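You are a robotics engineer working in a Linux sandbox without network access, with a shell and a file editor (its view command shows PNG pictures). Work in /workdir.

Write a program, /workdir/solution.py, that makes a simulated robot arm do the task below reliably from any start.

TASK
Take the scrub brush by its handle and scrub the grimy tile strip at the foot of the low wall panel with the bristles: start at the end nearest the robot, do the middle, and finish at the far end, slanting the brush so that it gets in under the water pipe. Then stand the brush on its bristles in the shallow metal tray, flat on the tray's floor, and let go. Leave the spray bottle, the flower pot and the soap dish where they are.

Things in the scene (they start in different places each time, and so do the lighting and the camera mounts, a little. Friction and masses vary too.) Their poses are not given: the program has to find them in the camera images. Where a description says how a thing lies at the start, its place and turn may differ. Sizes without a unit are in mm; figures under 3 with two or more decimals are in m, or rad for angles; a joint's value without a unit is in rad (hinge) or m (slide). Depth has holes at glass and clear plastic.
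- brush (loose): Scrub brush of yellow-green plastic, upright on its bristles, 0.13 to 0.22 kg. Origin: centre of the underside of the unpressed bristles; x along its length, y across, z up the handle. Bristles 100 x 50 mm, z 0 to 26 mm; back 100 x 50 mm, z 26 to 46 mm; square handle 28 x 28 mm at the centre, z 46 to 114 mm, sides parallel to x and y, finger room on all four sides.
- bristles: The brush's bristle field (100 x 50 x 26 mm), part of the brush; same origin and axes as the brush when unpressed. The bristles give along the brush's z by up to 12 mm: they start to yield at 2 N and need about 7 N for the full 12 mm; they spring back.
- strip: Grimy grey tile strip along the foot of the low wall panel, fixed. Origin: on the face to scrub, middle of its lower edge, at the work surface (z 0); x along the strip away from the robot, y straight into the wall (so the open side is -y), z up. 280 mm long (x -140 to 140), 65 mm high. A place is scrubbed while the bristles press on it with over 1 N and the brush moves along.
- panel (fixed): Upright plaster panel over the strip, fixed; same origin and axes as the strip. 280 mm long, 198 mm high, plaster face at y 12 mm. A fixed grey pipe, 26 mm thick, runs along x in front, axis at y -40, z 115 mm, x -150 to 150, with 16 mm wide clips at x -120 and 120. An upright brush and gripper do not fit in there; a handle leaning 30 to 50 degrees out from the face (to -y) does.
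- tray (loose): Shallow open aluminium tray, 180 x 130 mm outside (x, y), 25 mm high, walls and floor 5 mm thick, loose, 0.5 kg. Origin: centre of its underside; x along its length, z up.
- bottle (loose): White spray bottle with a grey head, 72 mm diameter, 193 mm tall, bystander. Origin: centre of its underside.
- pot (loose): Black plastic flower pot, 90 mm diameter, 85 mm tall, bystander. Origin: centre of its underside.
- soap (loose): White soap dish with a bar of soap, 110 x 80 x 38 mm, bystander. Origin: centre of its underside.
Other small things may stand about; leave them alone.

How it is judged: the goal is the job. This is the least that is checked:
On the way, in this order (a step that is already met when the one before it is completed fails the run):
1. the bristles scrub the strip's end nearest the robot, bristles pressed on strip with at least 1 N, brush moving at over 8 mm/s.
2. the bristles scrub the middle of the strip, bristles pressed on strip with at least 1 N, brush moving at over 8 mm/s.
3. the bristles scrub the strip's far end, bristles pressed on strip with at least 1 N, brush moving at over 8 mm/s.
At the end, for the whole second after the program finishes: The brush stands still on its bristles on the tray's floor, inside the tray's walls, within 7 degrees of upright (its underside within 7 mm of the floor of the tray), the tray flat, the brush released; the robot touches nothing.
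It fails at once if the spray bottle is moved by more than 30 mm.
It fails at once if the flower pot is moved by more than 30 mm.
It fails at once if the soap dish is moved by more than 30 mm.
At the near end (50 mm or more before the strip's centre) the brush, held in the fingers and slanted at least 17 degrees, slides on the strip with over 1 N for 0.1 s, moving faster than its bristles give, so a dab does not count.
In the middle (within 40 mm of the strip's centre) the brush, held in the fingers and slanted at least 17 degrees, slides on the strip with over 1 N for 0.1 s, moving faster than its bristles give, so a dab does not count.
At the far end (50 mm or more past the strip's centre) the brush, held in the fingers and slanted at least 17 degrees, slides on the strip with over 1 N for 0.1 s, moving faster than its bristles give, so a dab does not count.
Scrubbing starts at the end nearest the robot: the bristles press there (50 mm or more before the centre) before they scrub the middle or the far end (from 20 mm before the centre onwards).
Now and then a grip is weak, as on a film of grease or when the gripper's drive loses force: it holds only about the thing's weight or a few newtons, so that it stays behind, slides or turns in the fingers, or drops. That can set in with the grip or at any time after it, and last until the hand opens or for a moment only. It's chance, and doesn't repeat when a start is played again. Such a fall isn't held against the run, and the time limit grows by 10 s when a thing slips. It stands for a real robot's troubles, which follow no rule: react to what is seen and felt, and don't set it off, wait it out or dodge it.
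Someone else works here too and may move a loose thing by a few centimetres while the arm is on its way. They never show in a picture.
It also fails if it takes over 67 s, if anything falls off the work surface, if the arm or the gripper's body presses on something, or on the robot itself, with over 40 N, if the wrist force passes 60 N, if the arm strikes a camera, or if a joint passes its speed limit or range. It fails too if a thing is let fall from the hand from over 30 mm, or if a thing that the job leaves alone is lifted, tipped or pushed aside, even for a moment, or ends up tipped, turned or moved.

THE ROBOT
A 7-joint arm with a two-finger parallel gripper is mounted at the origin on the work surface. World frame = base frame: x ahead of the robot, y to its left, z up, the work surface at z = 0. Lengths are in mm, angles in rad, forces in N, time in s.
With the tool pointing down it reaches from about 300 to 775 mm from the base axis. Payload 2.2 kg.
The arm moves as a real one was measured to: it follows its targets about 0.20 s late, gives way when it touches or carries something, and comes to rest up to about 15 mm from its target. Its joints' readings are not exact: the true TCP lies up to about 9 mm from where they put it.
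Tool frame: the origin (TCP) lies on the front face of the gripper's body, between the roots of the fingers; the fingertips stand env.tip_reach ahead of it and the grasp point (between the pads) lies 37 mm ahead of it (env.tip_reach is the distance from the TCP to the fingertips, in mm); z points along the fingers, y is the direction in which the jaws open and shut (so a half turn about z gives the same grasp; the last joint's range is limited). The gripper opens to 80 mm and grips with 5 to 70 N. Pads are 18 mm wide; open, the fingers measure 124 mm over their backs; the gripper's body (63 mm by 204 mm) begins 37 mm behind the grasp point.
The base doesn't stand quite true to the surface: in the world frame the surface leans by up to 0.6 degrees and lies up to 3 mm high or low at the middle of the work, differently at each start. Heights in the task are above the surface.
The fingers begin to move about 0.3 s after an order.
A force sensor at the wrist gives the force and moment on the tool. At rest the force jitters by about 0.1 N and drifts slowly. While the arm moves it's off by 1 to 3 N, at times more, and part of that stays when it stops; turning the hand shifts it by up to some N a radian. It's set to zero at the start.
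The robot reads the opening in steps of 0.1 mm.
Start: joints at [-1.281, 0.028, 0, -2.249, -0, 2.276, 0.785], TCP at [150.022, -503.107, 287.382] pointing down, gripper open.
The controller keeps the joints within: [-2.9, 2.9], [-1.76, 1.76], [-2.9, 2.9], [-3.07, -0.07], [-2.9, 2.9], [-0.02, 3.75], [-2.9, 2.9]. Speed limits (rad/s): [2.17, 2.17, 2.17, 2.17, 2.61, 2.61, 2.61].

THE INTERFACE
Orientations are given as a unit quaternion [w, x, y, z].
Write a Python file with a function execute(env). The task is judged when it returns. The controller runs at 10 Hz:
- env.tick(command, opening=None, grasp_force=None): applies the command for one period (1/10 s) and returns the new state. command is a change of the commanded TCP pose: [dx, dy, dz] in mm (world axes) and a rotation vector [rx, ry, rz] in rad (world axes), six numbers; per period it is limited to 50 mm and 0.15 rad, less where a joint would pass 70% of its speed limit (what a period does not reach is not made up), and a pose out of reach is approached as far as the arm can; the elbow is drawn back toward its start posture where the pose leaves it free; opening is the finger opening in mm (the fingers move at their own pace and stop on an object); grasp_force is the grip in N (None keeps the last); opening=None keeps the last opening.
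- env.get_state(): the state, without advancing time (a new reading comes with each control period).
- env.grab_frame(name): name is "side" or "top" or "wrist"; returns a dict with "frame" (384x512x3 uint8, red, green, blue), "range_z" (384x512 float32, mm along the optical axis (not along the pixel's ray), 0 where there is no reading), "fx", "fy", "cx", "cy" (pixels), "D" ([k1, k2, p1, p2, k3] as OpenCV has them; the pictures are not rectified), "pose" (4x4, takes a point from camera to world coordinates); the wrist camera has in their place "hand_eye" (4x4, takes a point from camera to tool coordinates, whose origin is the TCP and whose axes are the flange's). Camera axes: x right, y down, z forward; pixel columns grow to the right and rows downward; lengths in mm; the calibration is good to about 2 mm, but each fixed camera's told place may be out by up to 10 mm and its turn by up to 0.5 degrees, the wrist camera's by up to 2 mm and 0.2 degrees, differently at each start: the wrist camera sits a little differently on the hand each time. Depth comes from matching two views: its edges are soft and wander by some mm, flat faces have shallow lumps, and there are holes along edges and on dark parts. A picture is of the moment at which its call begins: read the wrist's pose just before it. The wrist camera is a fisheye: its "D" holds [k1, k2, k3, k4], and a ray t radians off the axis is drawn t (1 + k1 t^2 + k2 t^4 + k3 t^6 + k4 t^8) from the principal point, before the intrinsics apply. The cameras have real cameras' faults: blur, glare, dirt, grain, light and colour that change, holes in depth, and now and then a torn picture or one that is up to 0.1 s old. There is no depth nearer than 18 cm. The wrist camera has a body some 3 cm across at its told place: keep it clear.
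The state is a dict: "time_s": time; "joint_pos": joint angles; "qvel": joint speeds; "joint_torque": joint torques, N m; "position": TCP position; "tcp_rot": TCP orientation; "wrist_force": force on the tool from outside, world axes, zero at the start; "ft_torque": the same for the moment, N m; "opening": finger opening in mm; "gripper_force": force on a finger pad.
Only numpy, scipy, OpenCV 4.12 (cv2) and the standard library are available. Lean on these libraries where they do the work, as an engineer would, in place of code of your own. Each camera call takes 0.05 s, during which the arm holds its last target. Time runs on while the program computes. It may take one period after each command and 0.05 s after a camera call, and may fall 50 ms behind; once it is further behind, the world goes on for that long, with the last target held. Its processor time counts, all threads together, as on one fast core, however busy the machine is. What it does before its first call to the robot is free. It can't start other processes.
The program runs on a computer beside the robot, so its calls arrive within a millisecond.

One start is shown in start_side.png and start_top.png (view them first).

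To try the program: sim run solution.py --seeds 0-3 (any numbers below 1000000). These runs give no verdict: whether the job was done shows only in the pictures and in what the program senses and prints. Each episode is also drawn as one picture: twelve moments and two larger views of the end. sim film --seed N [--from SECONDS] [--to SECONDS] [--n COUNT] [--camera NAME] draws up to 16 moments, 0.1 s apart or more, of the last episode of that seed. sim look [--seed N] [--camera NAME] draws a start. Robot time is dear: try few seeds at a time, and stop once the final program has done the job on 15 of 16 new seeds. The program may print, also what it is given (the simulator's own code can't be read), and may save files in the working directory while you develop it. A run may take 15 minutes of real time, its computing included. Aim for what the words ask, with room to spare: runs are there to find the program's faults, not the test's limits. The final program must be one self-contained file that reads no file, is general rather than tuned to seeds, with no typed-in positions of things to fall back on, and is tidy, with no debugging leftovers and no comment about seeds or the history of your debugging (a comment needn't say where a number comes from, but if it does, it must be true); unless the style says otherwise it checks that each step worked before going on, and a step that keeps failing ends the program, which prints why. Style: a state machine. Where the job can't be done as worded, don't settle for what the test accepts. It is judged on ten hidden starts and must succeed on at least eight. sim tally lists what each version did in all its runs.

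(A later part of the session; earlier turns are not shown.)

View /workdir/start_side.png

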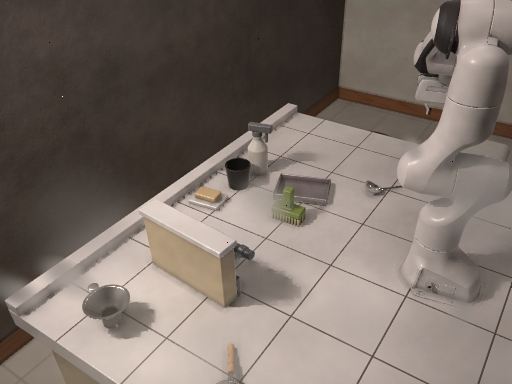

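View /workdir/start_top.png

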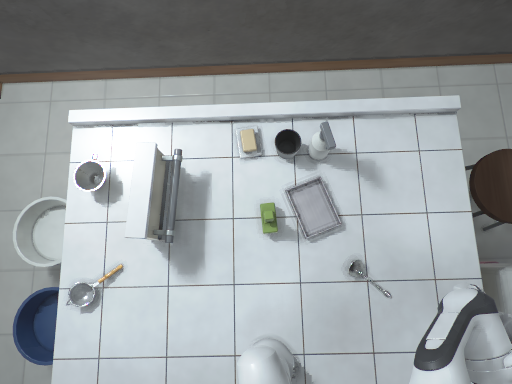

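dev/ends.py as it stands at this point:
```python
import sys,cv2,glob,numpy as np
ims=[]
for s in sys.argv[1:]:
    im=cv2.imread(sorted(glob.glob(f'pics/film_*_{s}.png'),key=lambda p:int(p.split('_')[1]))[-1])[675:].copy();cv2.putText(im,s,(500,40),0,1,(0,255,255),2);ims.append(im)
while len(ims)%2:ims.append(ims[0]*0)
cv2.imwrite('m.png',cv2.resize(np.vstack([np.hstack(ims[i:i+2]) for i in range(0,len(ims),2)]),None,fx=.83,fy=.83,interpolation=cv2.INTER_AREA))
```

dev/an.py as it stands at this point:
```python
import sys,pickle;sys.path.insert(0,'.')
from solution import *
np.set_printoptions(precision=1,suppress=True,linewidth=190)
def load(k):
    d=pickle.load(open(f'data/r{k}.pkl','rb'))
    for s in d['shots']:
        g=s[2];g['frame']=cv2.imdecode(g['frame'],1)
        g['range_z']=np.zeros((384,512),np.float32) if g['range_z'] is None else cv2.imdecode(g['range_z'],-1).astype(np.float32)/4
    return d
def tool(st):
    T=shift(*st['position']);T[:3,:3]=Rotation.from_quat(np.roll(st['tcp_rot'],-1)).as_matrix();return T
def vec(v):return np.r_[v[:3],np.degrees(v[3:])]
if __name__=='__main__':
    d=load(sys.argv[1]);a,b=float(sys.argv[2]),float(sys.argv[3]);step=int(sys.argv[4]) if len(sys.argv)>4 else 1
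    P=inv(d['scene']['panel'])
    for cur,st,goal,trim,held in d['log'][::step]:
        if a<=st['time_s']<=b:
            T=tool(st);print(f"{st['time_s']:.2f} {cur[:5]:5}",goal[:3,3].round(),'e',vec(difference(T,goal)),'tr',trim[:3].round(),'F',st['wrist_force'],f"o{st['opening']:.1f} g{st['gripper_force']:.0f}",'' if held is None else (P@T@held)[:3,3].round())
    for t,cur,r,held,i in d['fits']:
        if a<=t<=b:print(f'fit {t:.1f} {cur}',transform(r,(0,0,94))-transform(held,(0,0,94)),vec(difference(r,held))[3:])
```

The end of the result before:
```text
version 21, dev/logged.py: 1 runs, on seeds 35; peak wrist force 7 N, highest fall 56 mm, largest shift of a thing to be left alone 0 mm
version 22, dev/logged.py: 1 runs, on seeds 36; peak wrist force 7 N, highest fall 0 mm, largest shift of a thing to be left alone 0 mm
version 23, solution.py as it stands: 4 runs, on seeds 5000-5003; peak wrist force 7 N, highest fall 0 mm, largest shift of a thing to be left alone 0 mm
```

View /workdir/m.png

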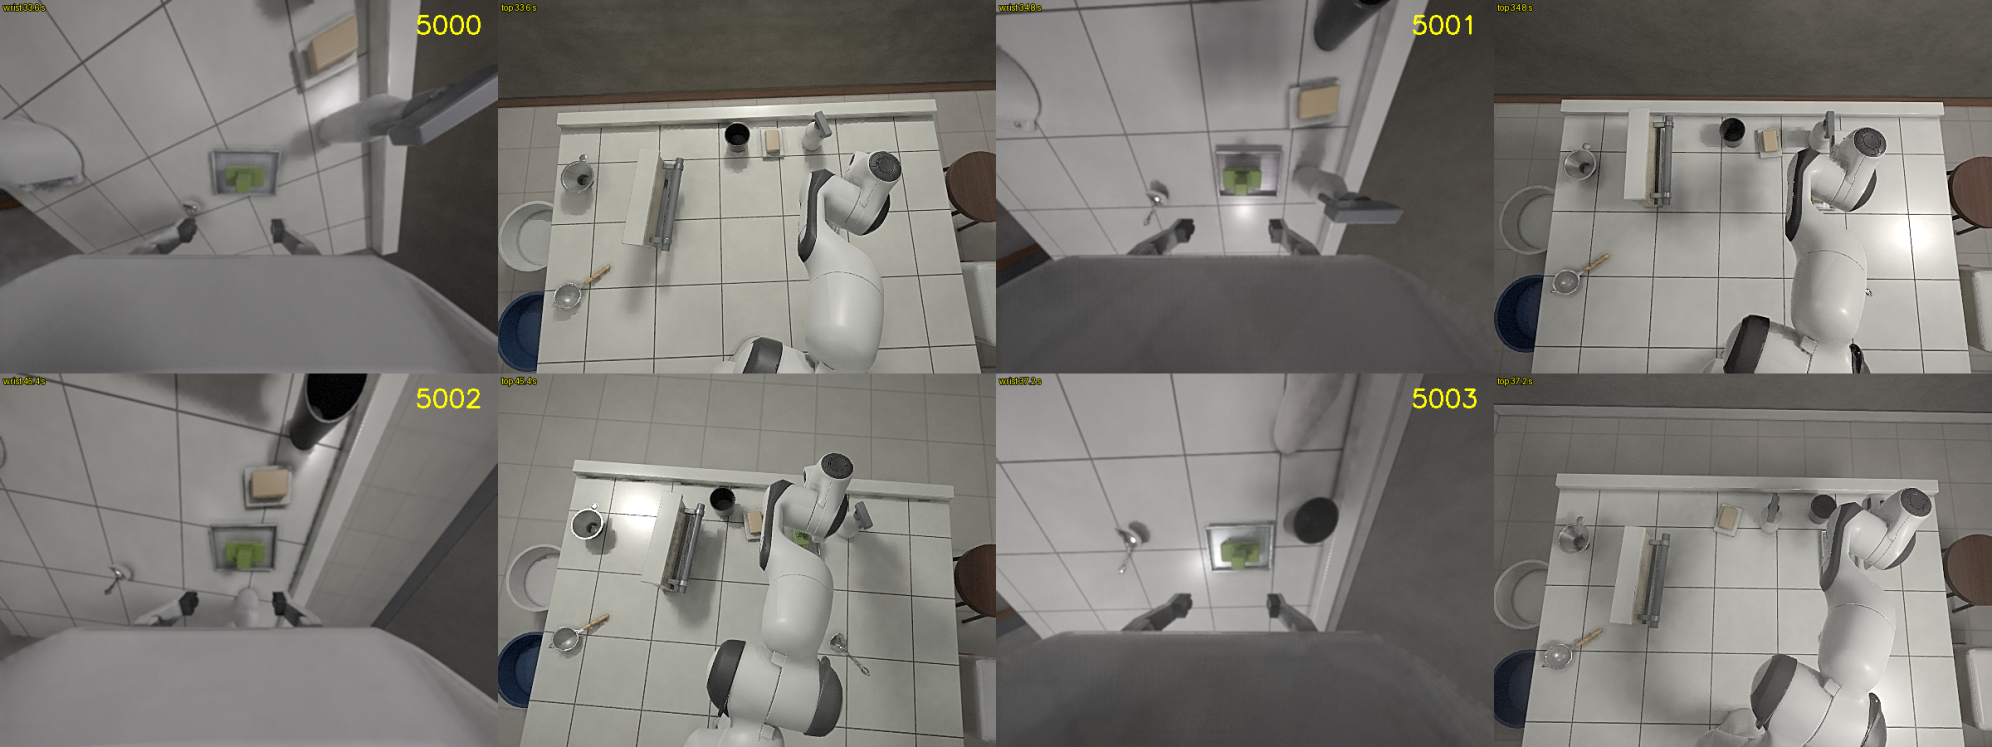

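```bash
cd /workdir && sim run solution.py --seeds 5004-5009 > /tmp/o1.txt 2>&1; grep -vE "s  (SURVEY|MEASURE|LOCATE|LEAVE|SCRUB|CHECK)$|printed|drawn" /tmp/o1.txt | sed 's/(forces smoothed.*limit)//'; python dev/ends.py 5004 5005 5006 5007 5008 5009; sim tally | tail -1
```

View /workdir/m.png

```text
seed 5004: ran (43.38 s, 0.68 s of it while the program computed)
  peaks : {'wrist_N': 6.49, 'joint_speed': 0.43}
      4.2 s  PICK
      9.7 s  SET_DOWN
     13.2 s  PICK
     18.7 s  ENTER
     30.5 s  the brush's centre went from -101 to 98 mm, pressing with 5.9 N
     32.2 s  PLACE
     42.0 s  Done: the brush stands in the tray.
seed 5005: ran (35.65 s, 0.7 s of it while the program computed)
  peaks : {'wrist_N': 7.11, 'joint_speed': 0.44}
      4.4 s  PICK
     10.2 s  ENTER
     22.4 s  the brush's centre went from -99 to 99 mm, pressing with 6.3 N
     24.2 s  PLACE
     34.3 s  Done: the brush stands in the tray.
seed 5006: ran (39.29 s, 0.94 s of it while the program computed)
  peaks : {'wrist_N': 7.2, 'joint_speed': 0.51}
      4.5 s  PICK
     11.8 s  ENTER
     27.0 s  the brush's centre went from -99 to 98 mm, pressing with 6.3 N
     29.5 s  PLACE
     37.9 s  Done: the brush stands in the tray.
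seed 5007: ran (38.31 s, 0.86 s of it while the program computed)
  peaks : {'wrist_N': 6.81, 'joint_speed': 0.35}
      6.5 s  PICK
     12.7 s  ENTER
     24.4 s  the brush's centre went from -100 to 89 mm, pressing with 5.6 N
     24.4 s  something stands in the way: the strip's last 1 mm are not scrubbed
     26.3 s  PLACE
     37.0 s  Done: the brush stands in the tray.
seed 5008: ran (31.97 s, 0.47 s of it while the program computed)
  peaks : {'wrist_N': 6.64, 'joint_speed': 0.42}
      4.0 s  PICK
      9.4 s  ENTER
     20.5 s  the brush's centre went from -100 to 68 mm, pressing with 6.0 N
     20.5 s  something stands in the way: the strip's last 22 mm are not scrubbed
     22.3 s  PLACE
     30.6 s  Done: the brush stands in the tray.
seed 5009: ran (39.49 s, 0.84 s of it while the program computed)
  peaks : {'wrist_N': 7.36, 'joint_speed': 0.46}; upsets: ['brush was moved 29 mm at 5.8 s']
      7.1 s  PICK
     13.3 s  ENTER
     26.1 s  the brush's centre went from -99 to 99 mm, pressing with 6.3 N
     27.8 s  PLACE
     38.1 s  Done: the brush stands in the tray.
6 run
version 23, solution.py as it stands: 10 runs, on seeds 5000-5009; peak wrist force 7 N, highest fall 0 mm, largest shift of a thing to be left alone 0 mm
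```

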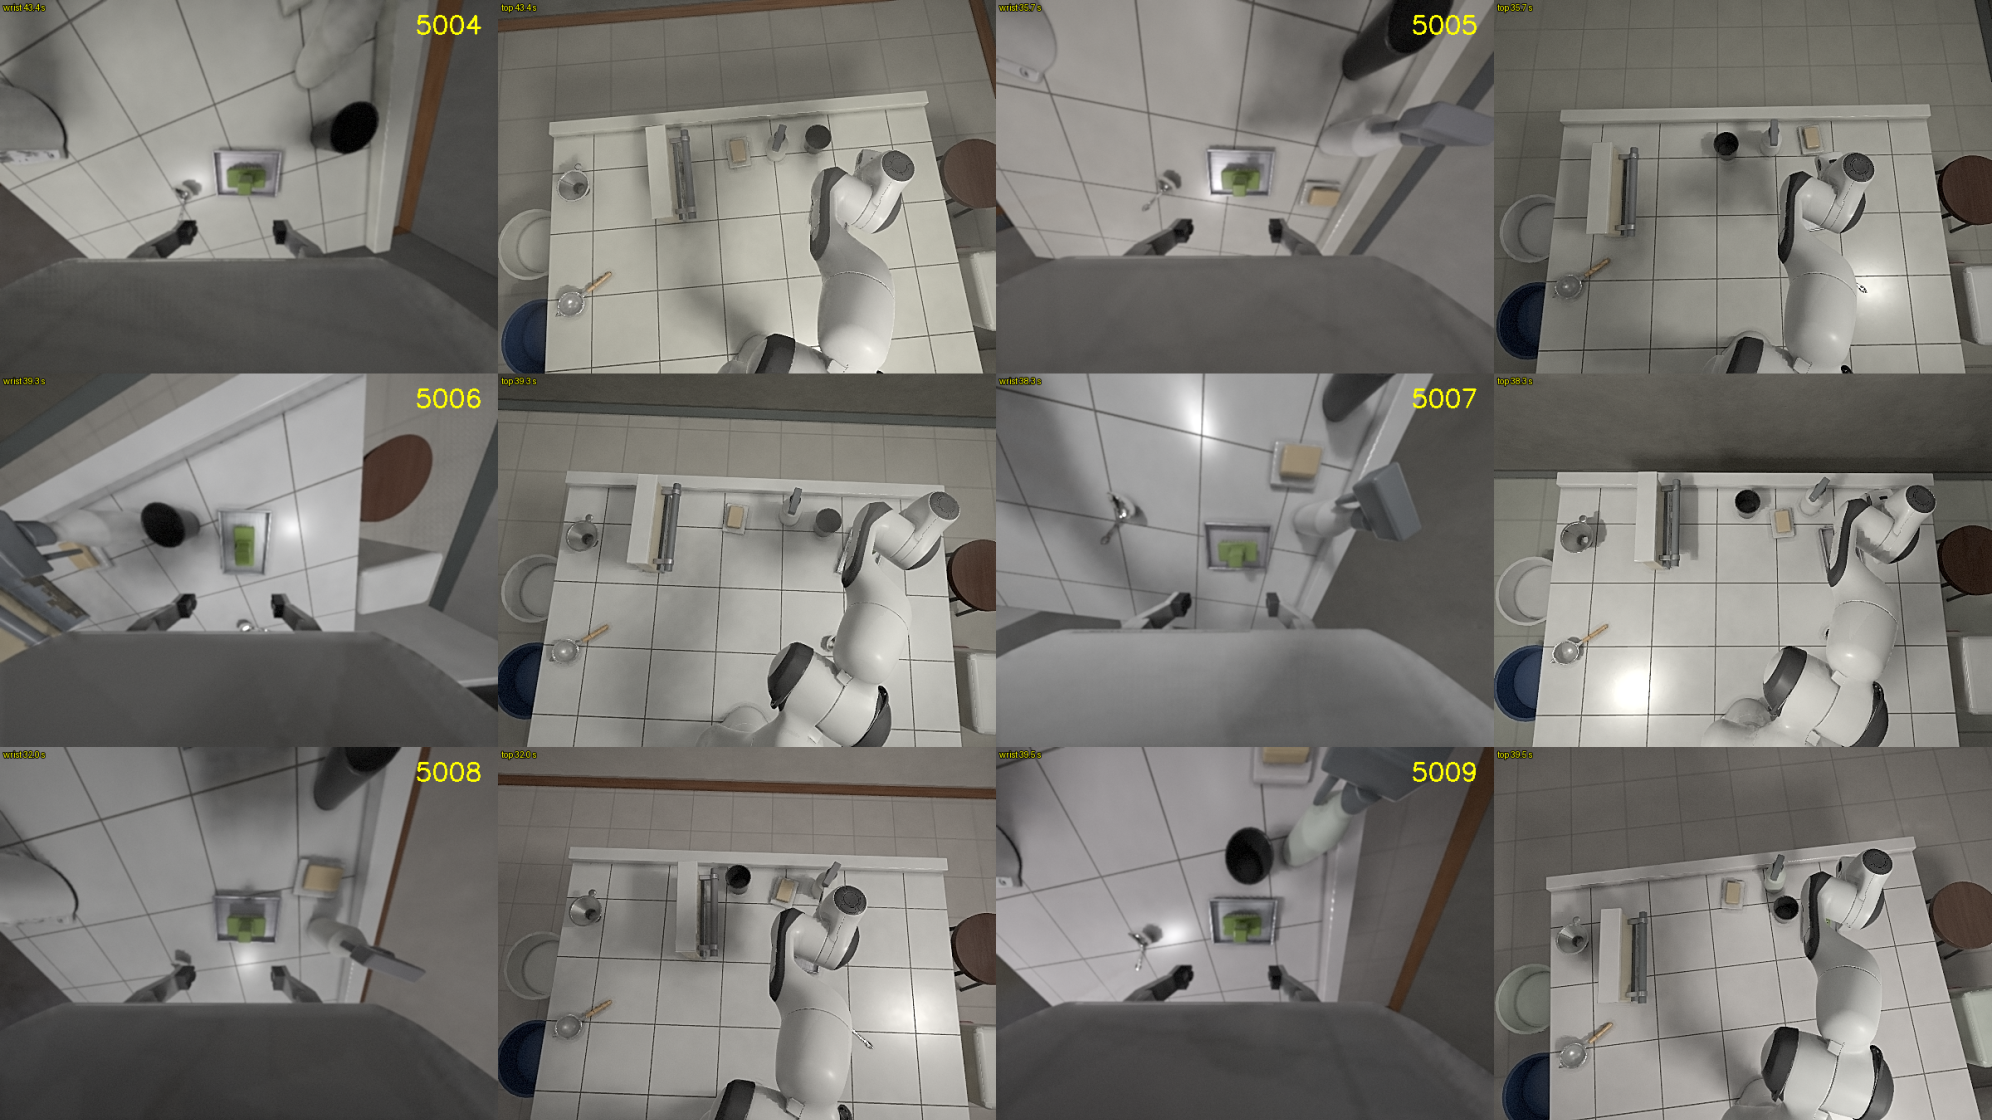

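```bash
cd /workdir && sim run solution.py --seeds 5010-5015 > /tmp/o2.txt 2>&1; grep -vE "s  (SURVEY|MEASURE|LOCATE|LEAVE|SCRUB|CHECK)$|printed|drawn" /tmp/o2.txt | sed 's/(forces smoothed.*limit)//'; python dev/ends.py 5010 5011 5012 5013 5014 5015; sim tally | tail -1; sim film --seed 5006 --from 19 --to 28 --n 8 --camera wrist
```

View /workdir/m.png

```text
seed 5010: ran (46.53 s, 0.53 s of it while the program computed)
  peaks : {'wrist_N': 6.35, 'joint_speed': 0.47}; upsets: ['brush was moved 34 mm at 5.4 s']
      4.1 s  PICK
     11.7 s  ENTER
     13.1 s  ENTER failed: the brush has slid or turned in the fingers
     13.1 s  RECOVER
     13.4 s  SET_DOWN
     17.4 s  PICK
     21.2 s  ENTER
     33.4 s  the brush's centre went from -99 to 98 mm, pressing with 6.1 N
     35.2 s  PLACE
     45.2 s  Done: the brush stands in the tray.
seed 5011: ran (36.17 s, 0.87 s of it while the program computed)
  peaks : {'wrist_N': 7.06, 'joint_speed': 0.38}
      4.6 s  PICK
     11.2 s  ENTER
     23.0 s  the brush's centre went from -99 to 98 mm, pressing with 6.0 N
     24.8 s  PLACE
     34.8 s  Done: the brush stands in the tray.
seed 5012: ran (38.04 s, 0.94 s of it while the program computed)
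  peaks : {'wrist_N': 6.66, 'joint_speed': 0.41}
      7.3 s  PICK
     12.3 s  ENTER
     24.6 s  the brush's centre went from -100 to 98 mm, pressing with 5.9 N
     26.4 s  PLACE
     36.7 s  Done: the brush stands in the tray.
seed 5013: ran (37.39 s, 0.49 s of it while the program computed)
  peaks : {'wrist_N': 6.84, 'joint_speed': 0.44}; upsets: ['brush was moved 25 mm at 6.0 s']
      4.5 s  PICK
     11.3 s  ENTER
     23.4 s  the brush's centre went from -99 to 99 mm, pressing with 6.3 N
     25.2 s  PLACE
     36.0 s  Done: the brush stands in the tray.
seed 5014: ran (34.02 s, 0.47 s of it while the program computed)
  peaks : {'wrist_N': 7.02, 'joint_speed': 0.43}
      3.9 s  PICK
      9.4 s  ENTER
     21.4 s  the brush's centre went from -99 to 98 mm, pressing with 6.1 N
     23.2 s  PLACE
     32.6 s  Done: the brush stands in the tray.
seed 5015: ran (36.35 s, 0.4 s of it while the program computed)
  peaks : {'wrist_N': 6.71, 'joint_speed': 0.45}; upsets: ['brush was moved 31 mm at 5.6 s']
      4.2 s  PICK
     10.8 s  ENTER
     23.1 s  the brush's centre went from -99 to 97 mm, pressing with 6.1 N
     24.9 s  PLACE
     35.0 s  Done: the brush stands in the tray.
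6 run
version 23, solution.py as it stands: 16 runs, on seeds 5000-5015; peak wrist force 7 N, highest fall 0 mm, largest shift of a thing to be left alone 0 mm
picture: /workdir/pics/part_1_5006.png
```

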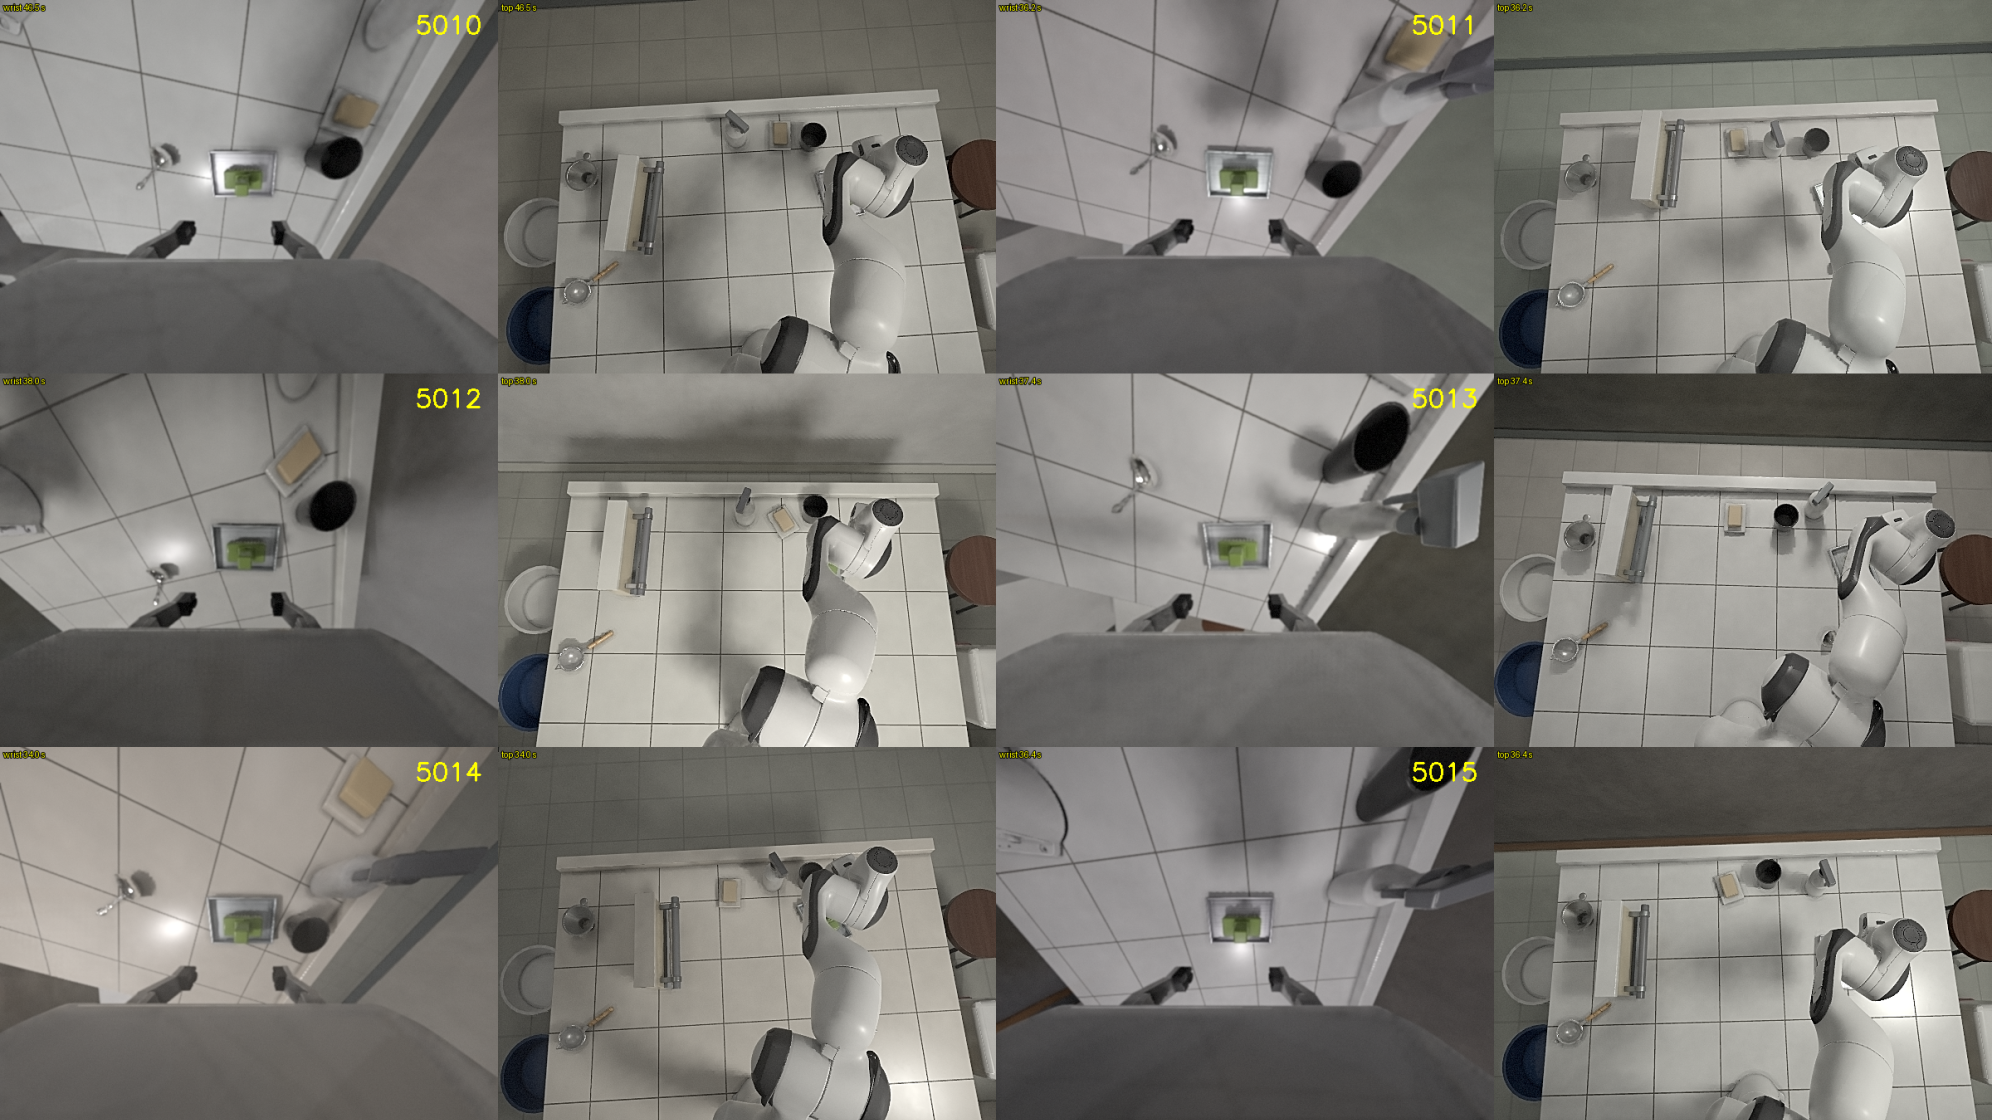

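View /workdir/pics/part_1_5006.png

```bash
cd /workdir && sim tally; grep -nE "open\(|pickle|seed|debug|TODO" solution.py; grep -n "print(" solution.py
```

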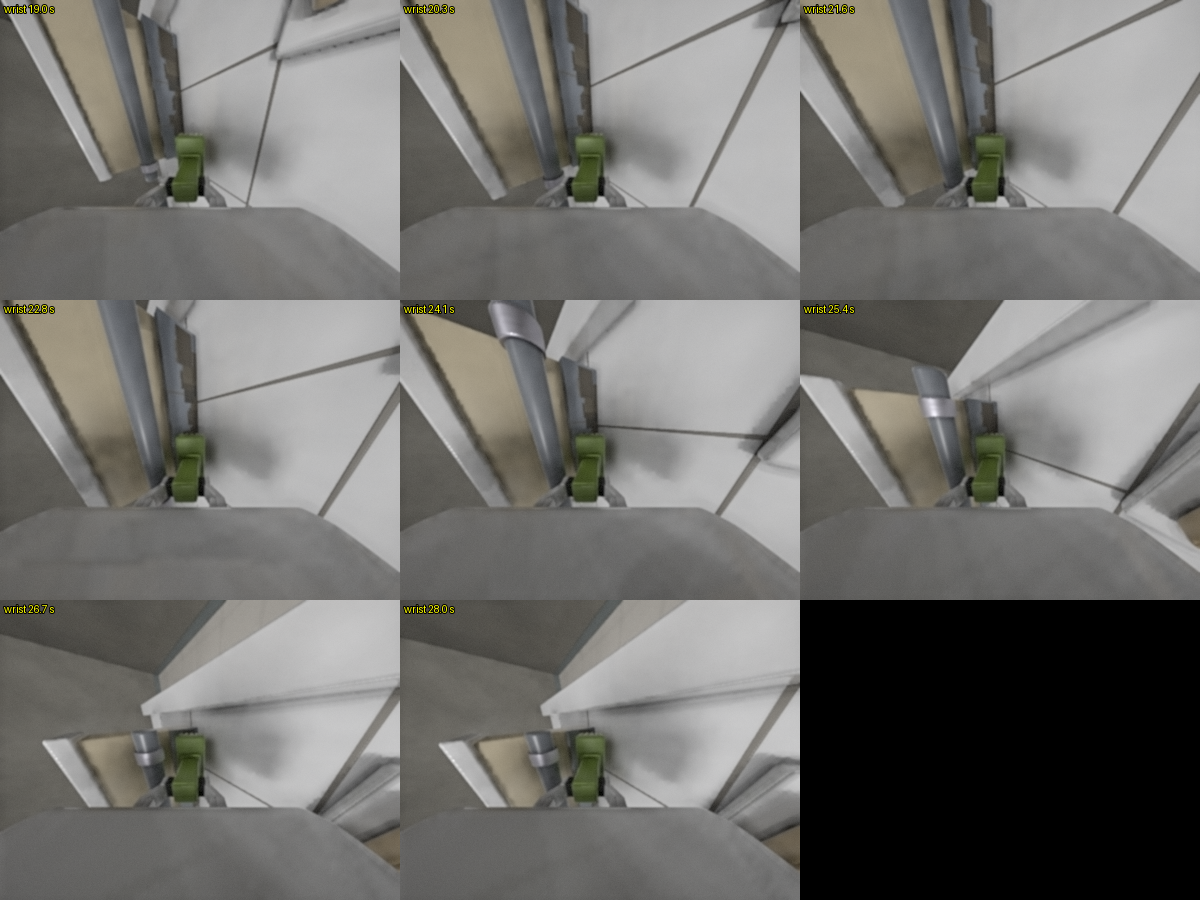

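```text
versions 1-11: 40 runs
version 12, dev/logged.py: 1 runs, on seeds 33; peak wrist force 2 N, highest fall 3 mm, largest shift of a thing to be left alone 0 mm
version 13, dev/logged.py: 1 runs, on seeds 30; peak wrist force 7 N, highest fall 2 mm, largest shift of a thing to be left alone 0 mm
version 14, dev/logged.py: 1 runs, on seeds 33; peak wrist force 2 N, highest fall 5 mm, largest shift of a thing to be left alone 0 mm
version 15, dev/logged.py: 1 runs, on seeds 34; peak wrist force 6 N, highest fall 24 mm, largest shift of a thing to be left alone 0 mm
version 16, dev/logged.py: 1 runs, on seeds 30; peak wrist force 7 N, highest fall 4 mm, largest shift of a thing to be left alone 0 mm
version 17, dev/logged.py: 1 runs, on seeds 33; peak wrist force 7 N, highest fall 3 mm, largest shift of a thing to be left alone 0 mm
version 18, dev/logged.py: 1 runs, on seeds 35; peak wrist force 6 N, highest fall 47 mm, largest shift of a thing to be left alone 0 mm
version 19, dev/logged.py: 1 runs, on seeds 108; peak wrist force 1 N, highest fall 0 mm, largest shift of a thing to be left alone 0 mm
version 20, dev/logged.py: 1 runs, on seeds 108; peak wrist force 7 N, highest fall 0 mm, largest shift of a thing to be left alone 0 mm
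version 21, dev/logged.py: 1 runs, on seeds 35; peak wrist force 7 N, highest fall 56 mm, largest shift of a thing to be left alone 0 mm
version 22, dev/logged.py: 1 runs, on seeds 36; peak wrist force 7 N, highest fall 0 mm, largest shift of a thing to be left alone 0 mm
version 23, solution.py as it stands: 16 runs, on seeds 5000-5015; peak wrist force 7 N, highest fall 0 mm, largest shift of a thing to be left alone 0 mm
819:        print(f"{self.arm.state['time_s']:5.1f} s  {text}")
```

```bash
cd /workdir && export OMP_NUM_THREADS=1; python - <<'E'
import sys;sys.path.insert(0,'dev')
from an import *
d=load(24);s=d['scene'];sc=Scene(s['panel'],s['tray'],s['bystanders'],[x for x in d['shots'] if x[0]=='wrist'][0][2]['hand_eye'],46.2)
grid=np.mgrid[-130:131:2,-56:-24:1,98:130:1].reshape(3,-1).T;pipe=transform(sc.panel,grid[abs(distance(grid,PANEL[3:4]))<.5])
for g in SCRUB_GRIPS:
    h=hand_on_brush(g);b=sc.at_strip(g,0,-3)
    print(tuple(g),'brush %.1f fingers %.1f hand %.1f'%(distance(transform(inv(b),pipe),BRUSH).min(),distance(transform(inv(b@h),pipe),sc.fingers(28)).min(),distance(transform(inv(b@h)@sc.panel,sc.panel_points),sc.hand).min()),'edge z',transform(inv(sc.panel)@b,[(-50,25,0),(50,25,0)])[:,2])
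E
```

```text
(90, -14, 94, 43, 0) brush 15.8 fingers 20.3 hand 35.2 edge z [42.1 42.1]
(90, 0, 94, 41, 0) brush 13.8 fingers 17.3 hand 41.0 edge z [40.8 40.8]
(90, -21, 97, 41, 0) brush 13.8 fingers 18.7 hand 23.5 edge z [40.8 40.8]
(0, 0, 99, 47, 0) brush 19.7 fingers 3.8 hand 47.7 edge z [44.6 44.6]
(90, -25, 101, 40, 10) brush 6.4 fingers 16.0 hand 19.2 edge z [39.7 57. ]
(90, -25, 101, 38, 10) brush 4.6 fingers 13.9 hand 14.1 edge z [38.3 55.7]
```

```bash
cd /workdir && export OMP_NUM_THREADS=1; python - <<'E'
import sys,pickle;sys.path.insert(0,'dev')
from an import *
for k in range(27):
    d=pickle.load(open(f'data/r{k}.pkl','rb'));L=d['log'];I=[i for i,l in enumerate(L) if l[0]=='scrub']
    if len(I)<30:continue
    I=I[-40:];i0=max(i for i in range(I[0]) if L[i][0]=='enter');P=d['scene']['panel']
    F=np.array([l[1]['wrist_force'] for l in L])@P[:3,:3];h=L[I[5]][4]
    print(k,'across' if abs(h[0,0])>.7 else 'along ',np.median(F[I],0)-F[i0-10:i0-7].mean(0),(inv(P)@tool(L[I[20]][1])@h)[1:3,3])
E
```

```text
0 along  [-1.3 -6.3  0.3] [-13.6  15.6]
2 along  [-1.8 -6.8  0. ] [-15.4   9.6]
3 along  [-1.7 -6.6  0.1] [-15.9  12.6]
4 along  [-1.5 -6.6 -0. ] [-13.5  23.5]
7 along  [-1.4 -6.4 -0.1] [-18.6  26.8]
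8 along  [-1.1 -6.   0.1] [-16.2  20.4]
10 along  [-1.  -6.   0.3] [-15.3  22.8]
11 along  [-1.  -5.4 -0.1] [-12.9  20.7]
12 along  [-1.3 -5.9 -0.4] [-11.8  33.3]
14 along  [-1.4 -6.8  0.2] [-9.8 21.6]
15 along  [-1.1 -6.  -0. ] [-13.3  22. ]
17 along  [-1.3 -6.1 -0. ] [-15.6  19.7]
19 along  [-1.6 -5.9 -0.2] [-14.2  24.3]
20 along  [-1.3 -6.  -0.2] [-14.7  17.2]
21 along  [-1.2 -6.2 -0. ] [-10.8  22.5]
22 along  [-1.5 -5.7 -0. ] [-12.5  25.5]
24 along  [-1.5 -6.  -0.2] [-13.6  30.5]
25 along  [-1.5 -6.1  0.1] [-12.1  24.6]
26 along  [-1.5 -6.4  0.2] [-13.8  24.2]
```

```bash
cd /workdir && sim film --seed 5006 --from 20.3 --to 26.9 --n 12 --camera wrist && python - <<'E'
import cv2,glob,numpy as np,os
p=max(glob.glob('pics/part_*_5006.png'),key=os.path.getmtime);im=cv2.imread(p);print(im.shape)
w=400 if im.shape[1]==1200 and im.shape[0]%300==0 and im.shape[0]//300*3>=12 else 300;h=w*3//4;c=im.shape[1]//w
t=[im[i//c*h:(i//c+1)*h,i%c*w:(i%c+1)*w][int(.38*h):int(.72*h),int(.3*w):int(.58*w)] for i in range(12)]
t=[cv2.resize((255*(x/255)**.7).astype(np.uint8),(480,440),interpolation=cv2.INTER_CUBIC) for x in t]
cv2.imwrite('m.png',np.vstack([np.hstack(t[i:i+4]) for i in (0,4,8)]))
E
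```

View /workdir/m.png

```text
picture: /workdir/pics/part_2_5006.png
(675, 1200, 3)
```

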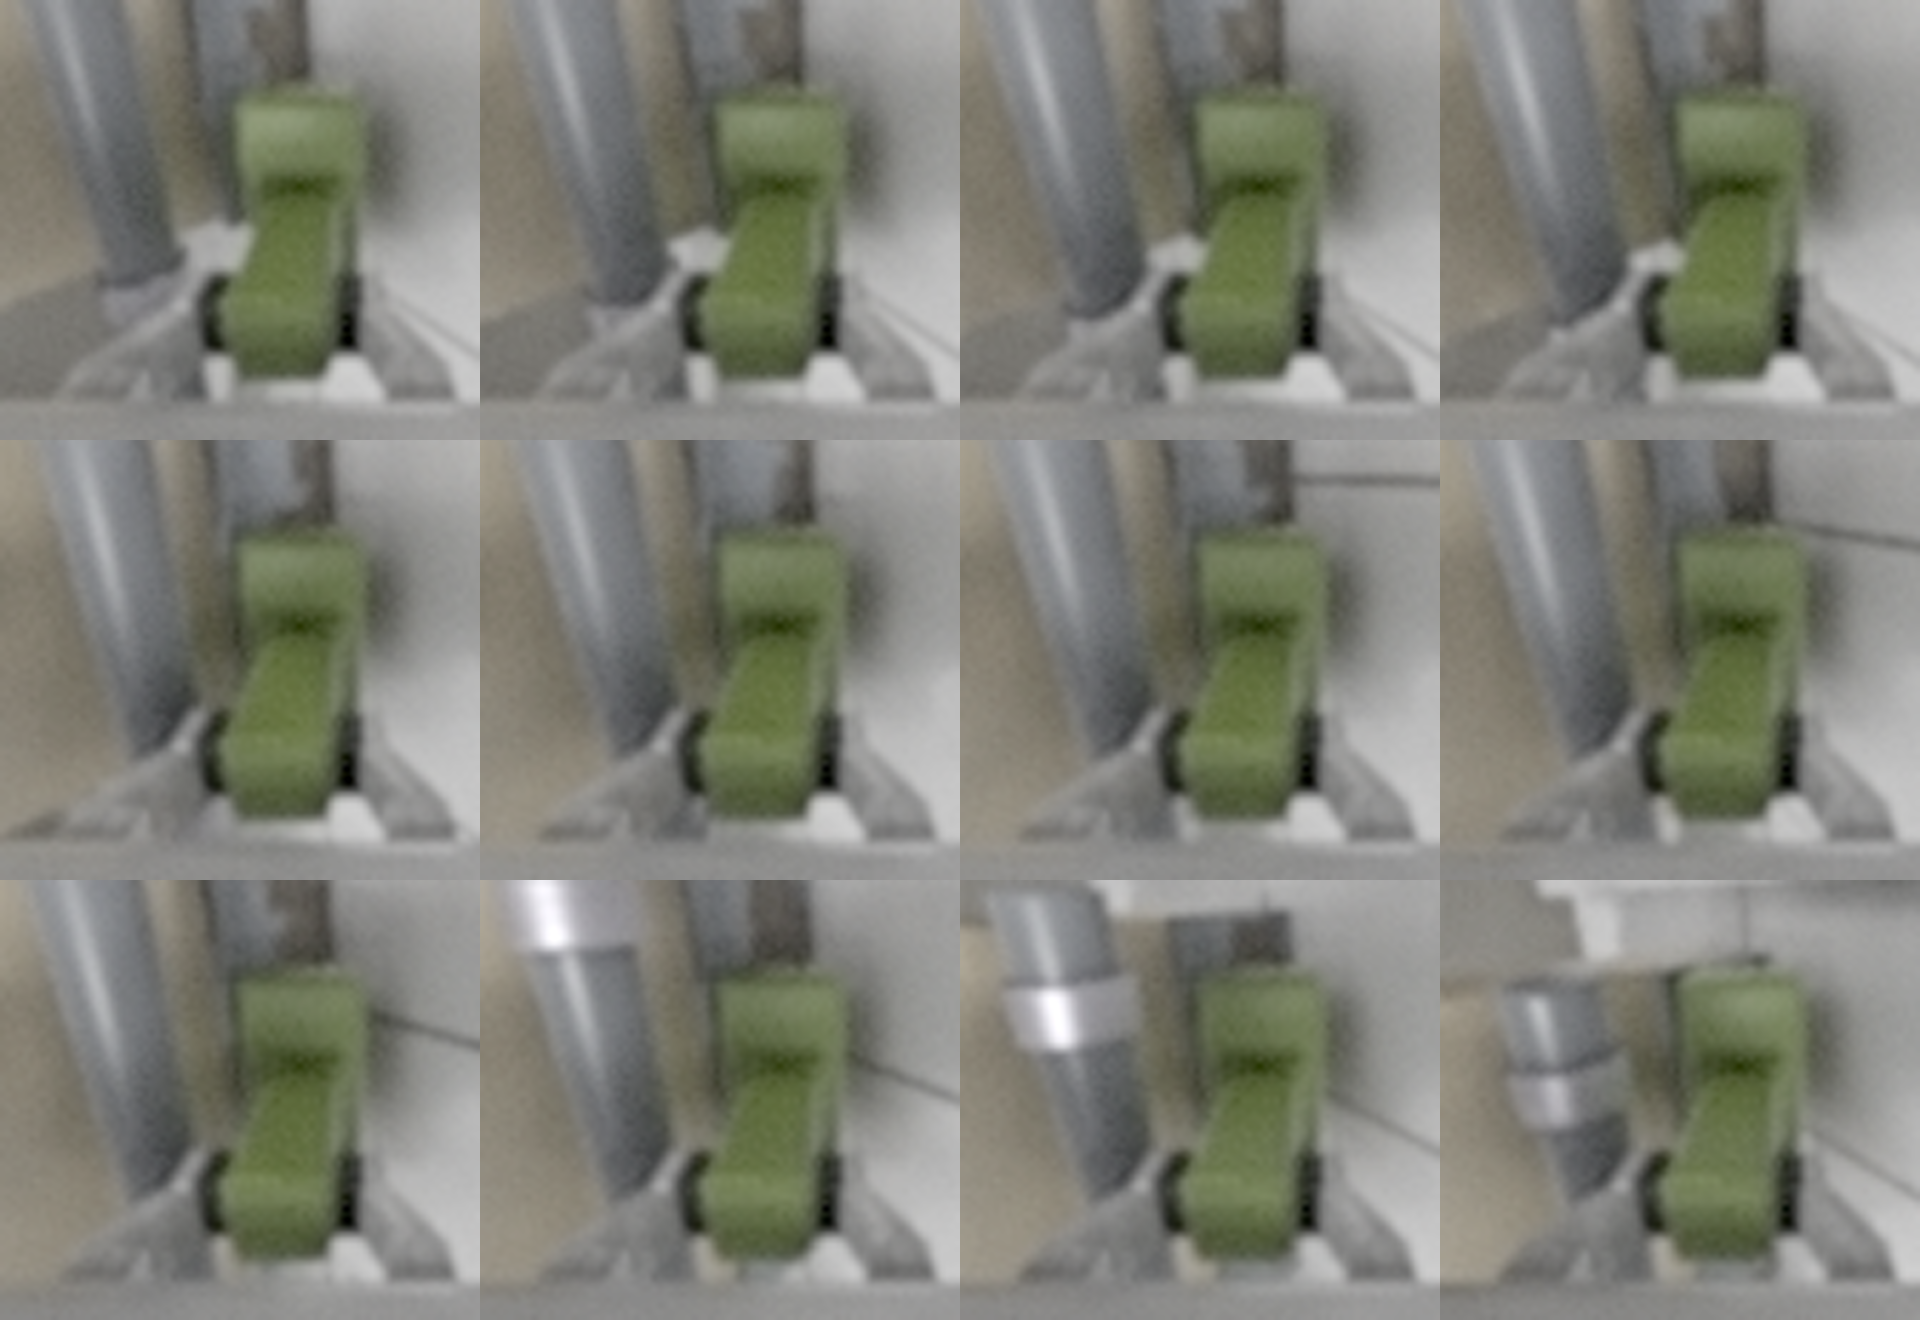

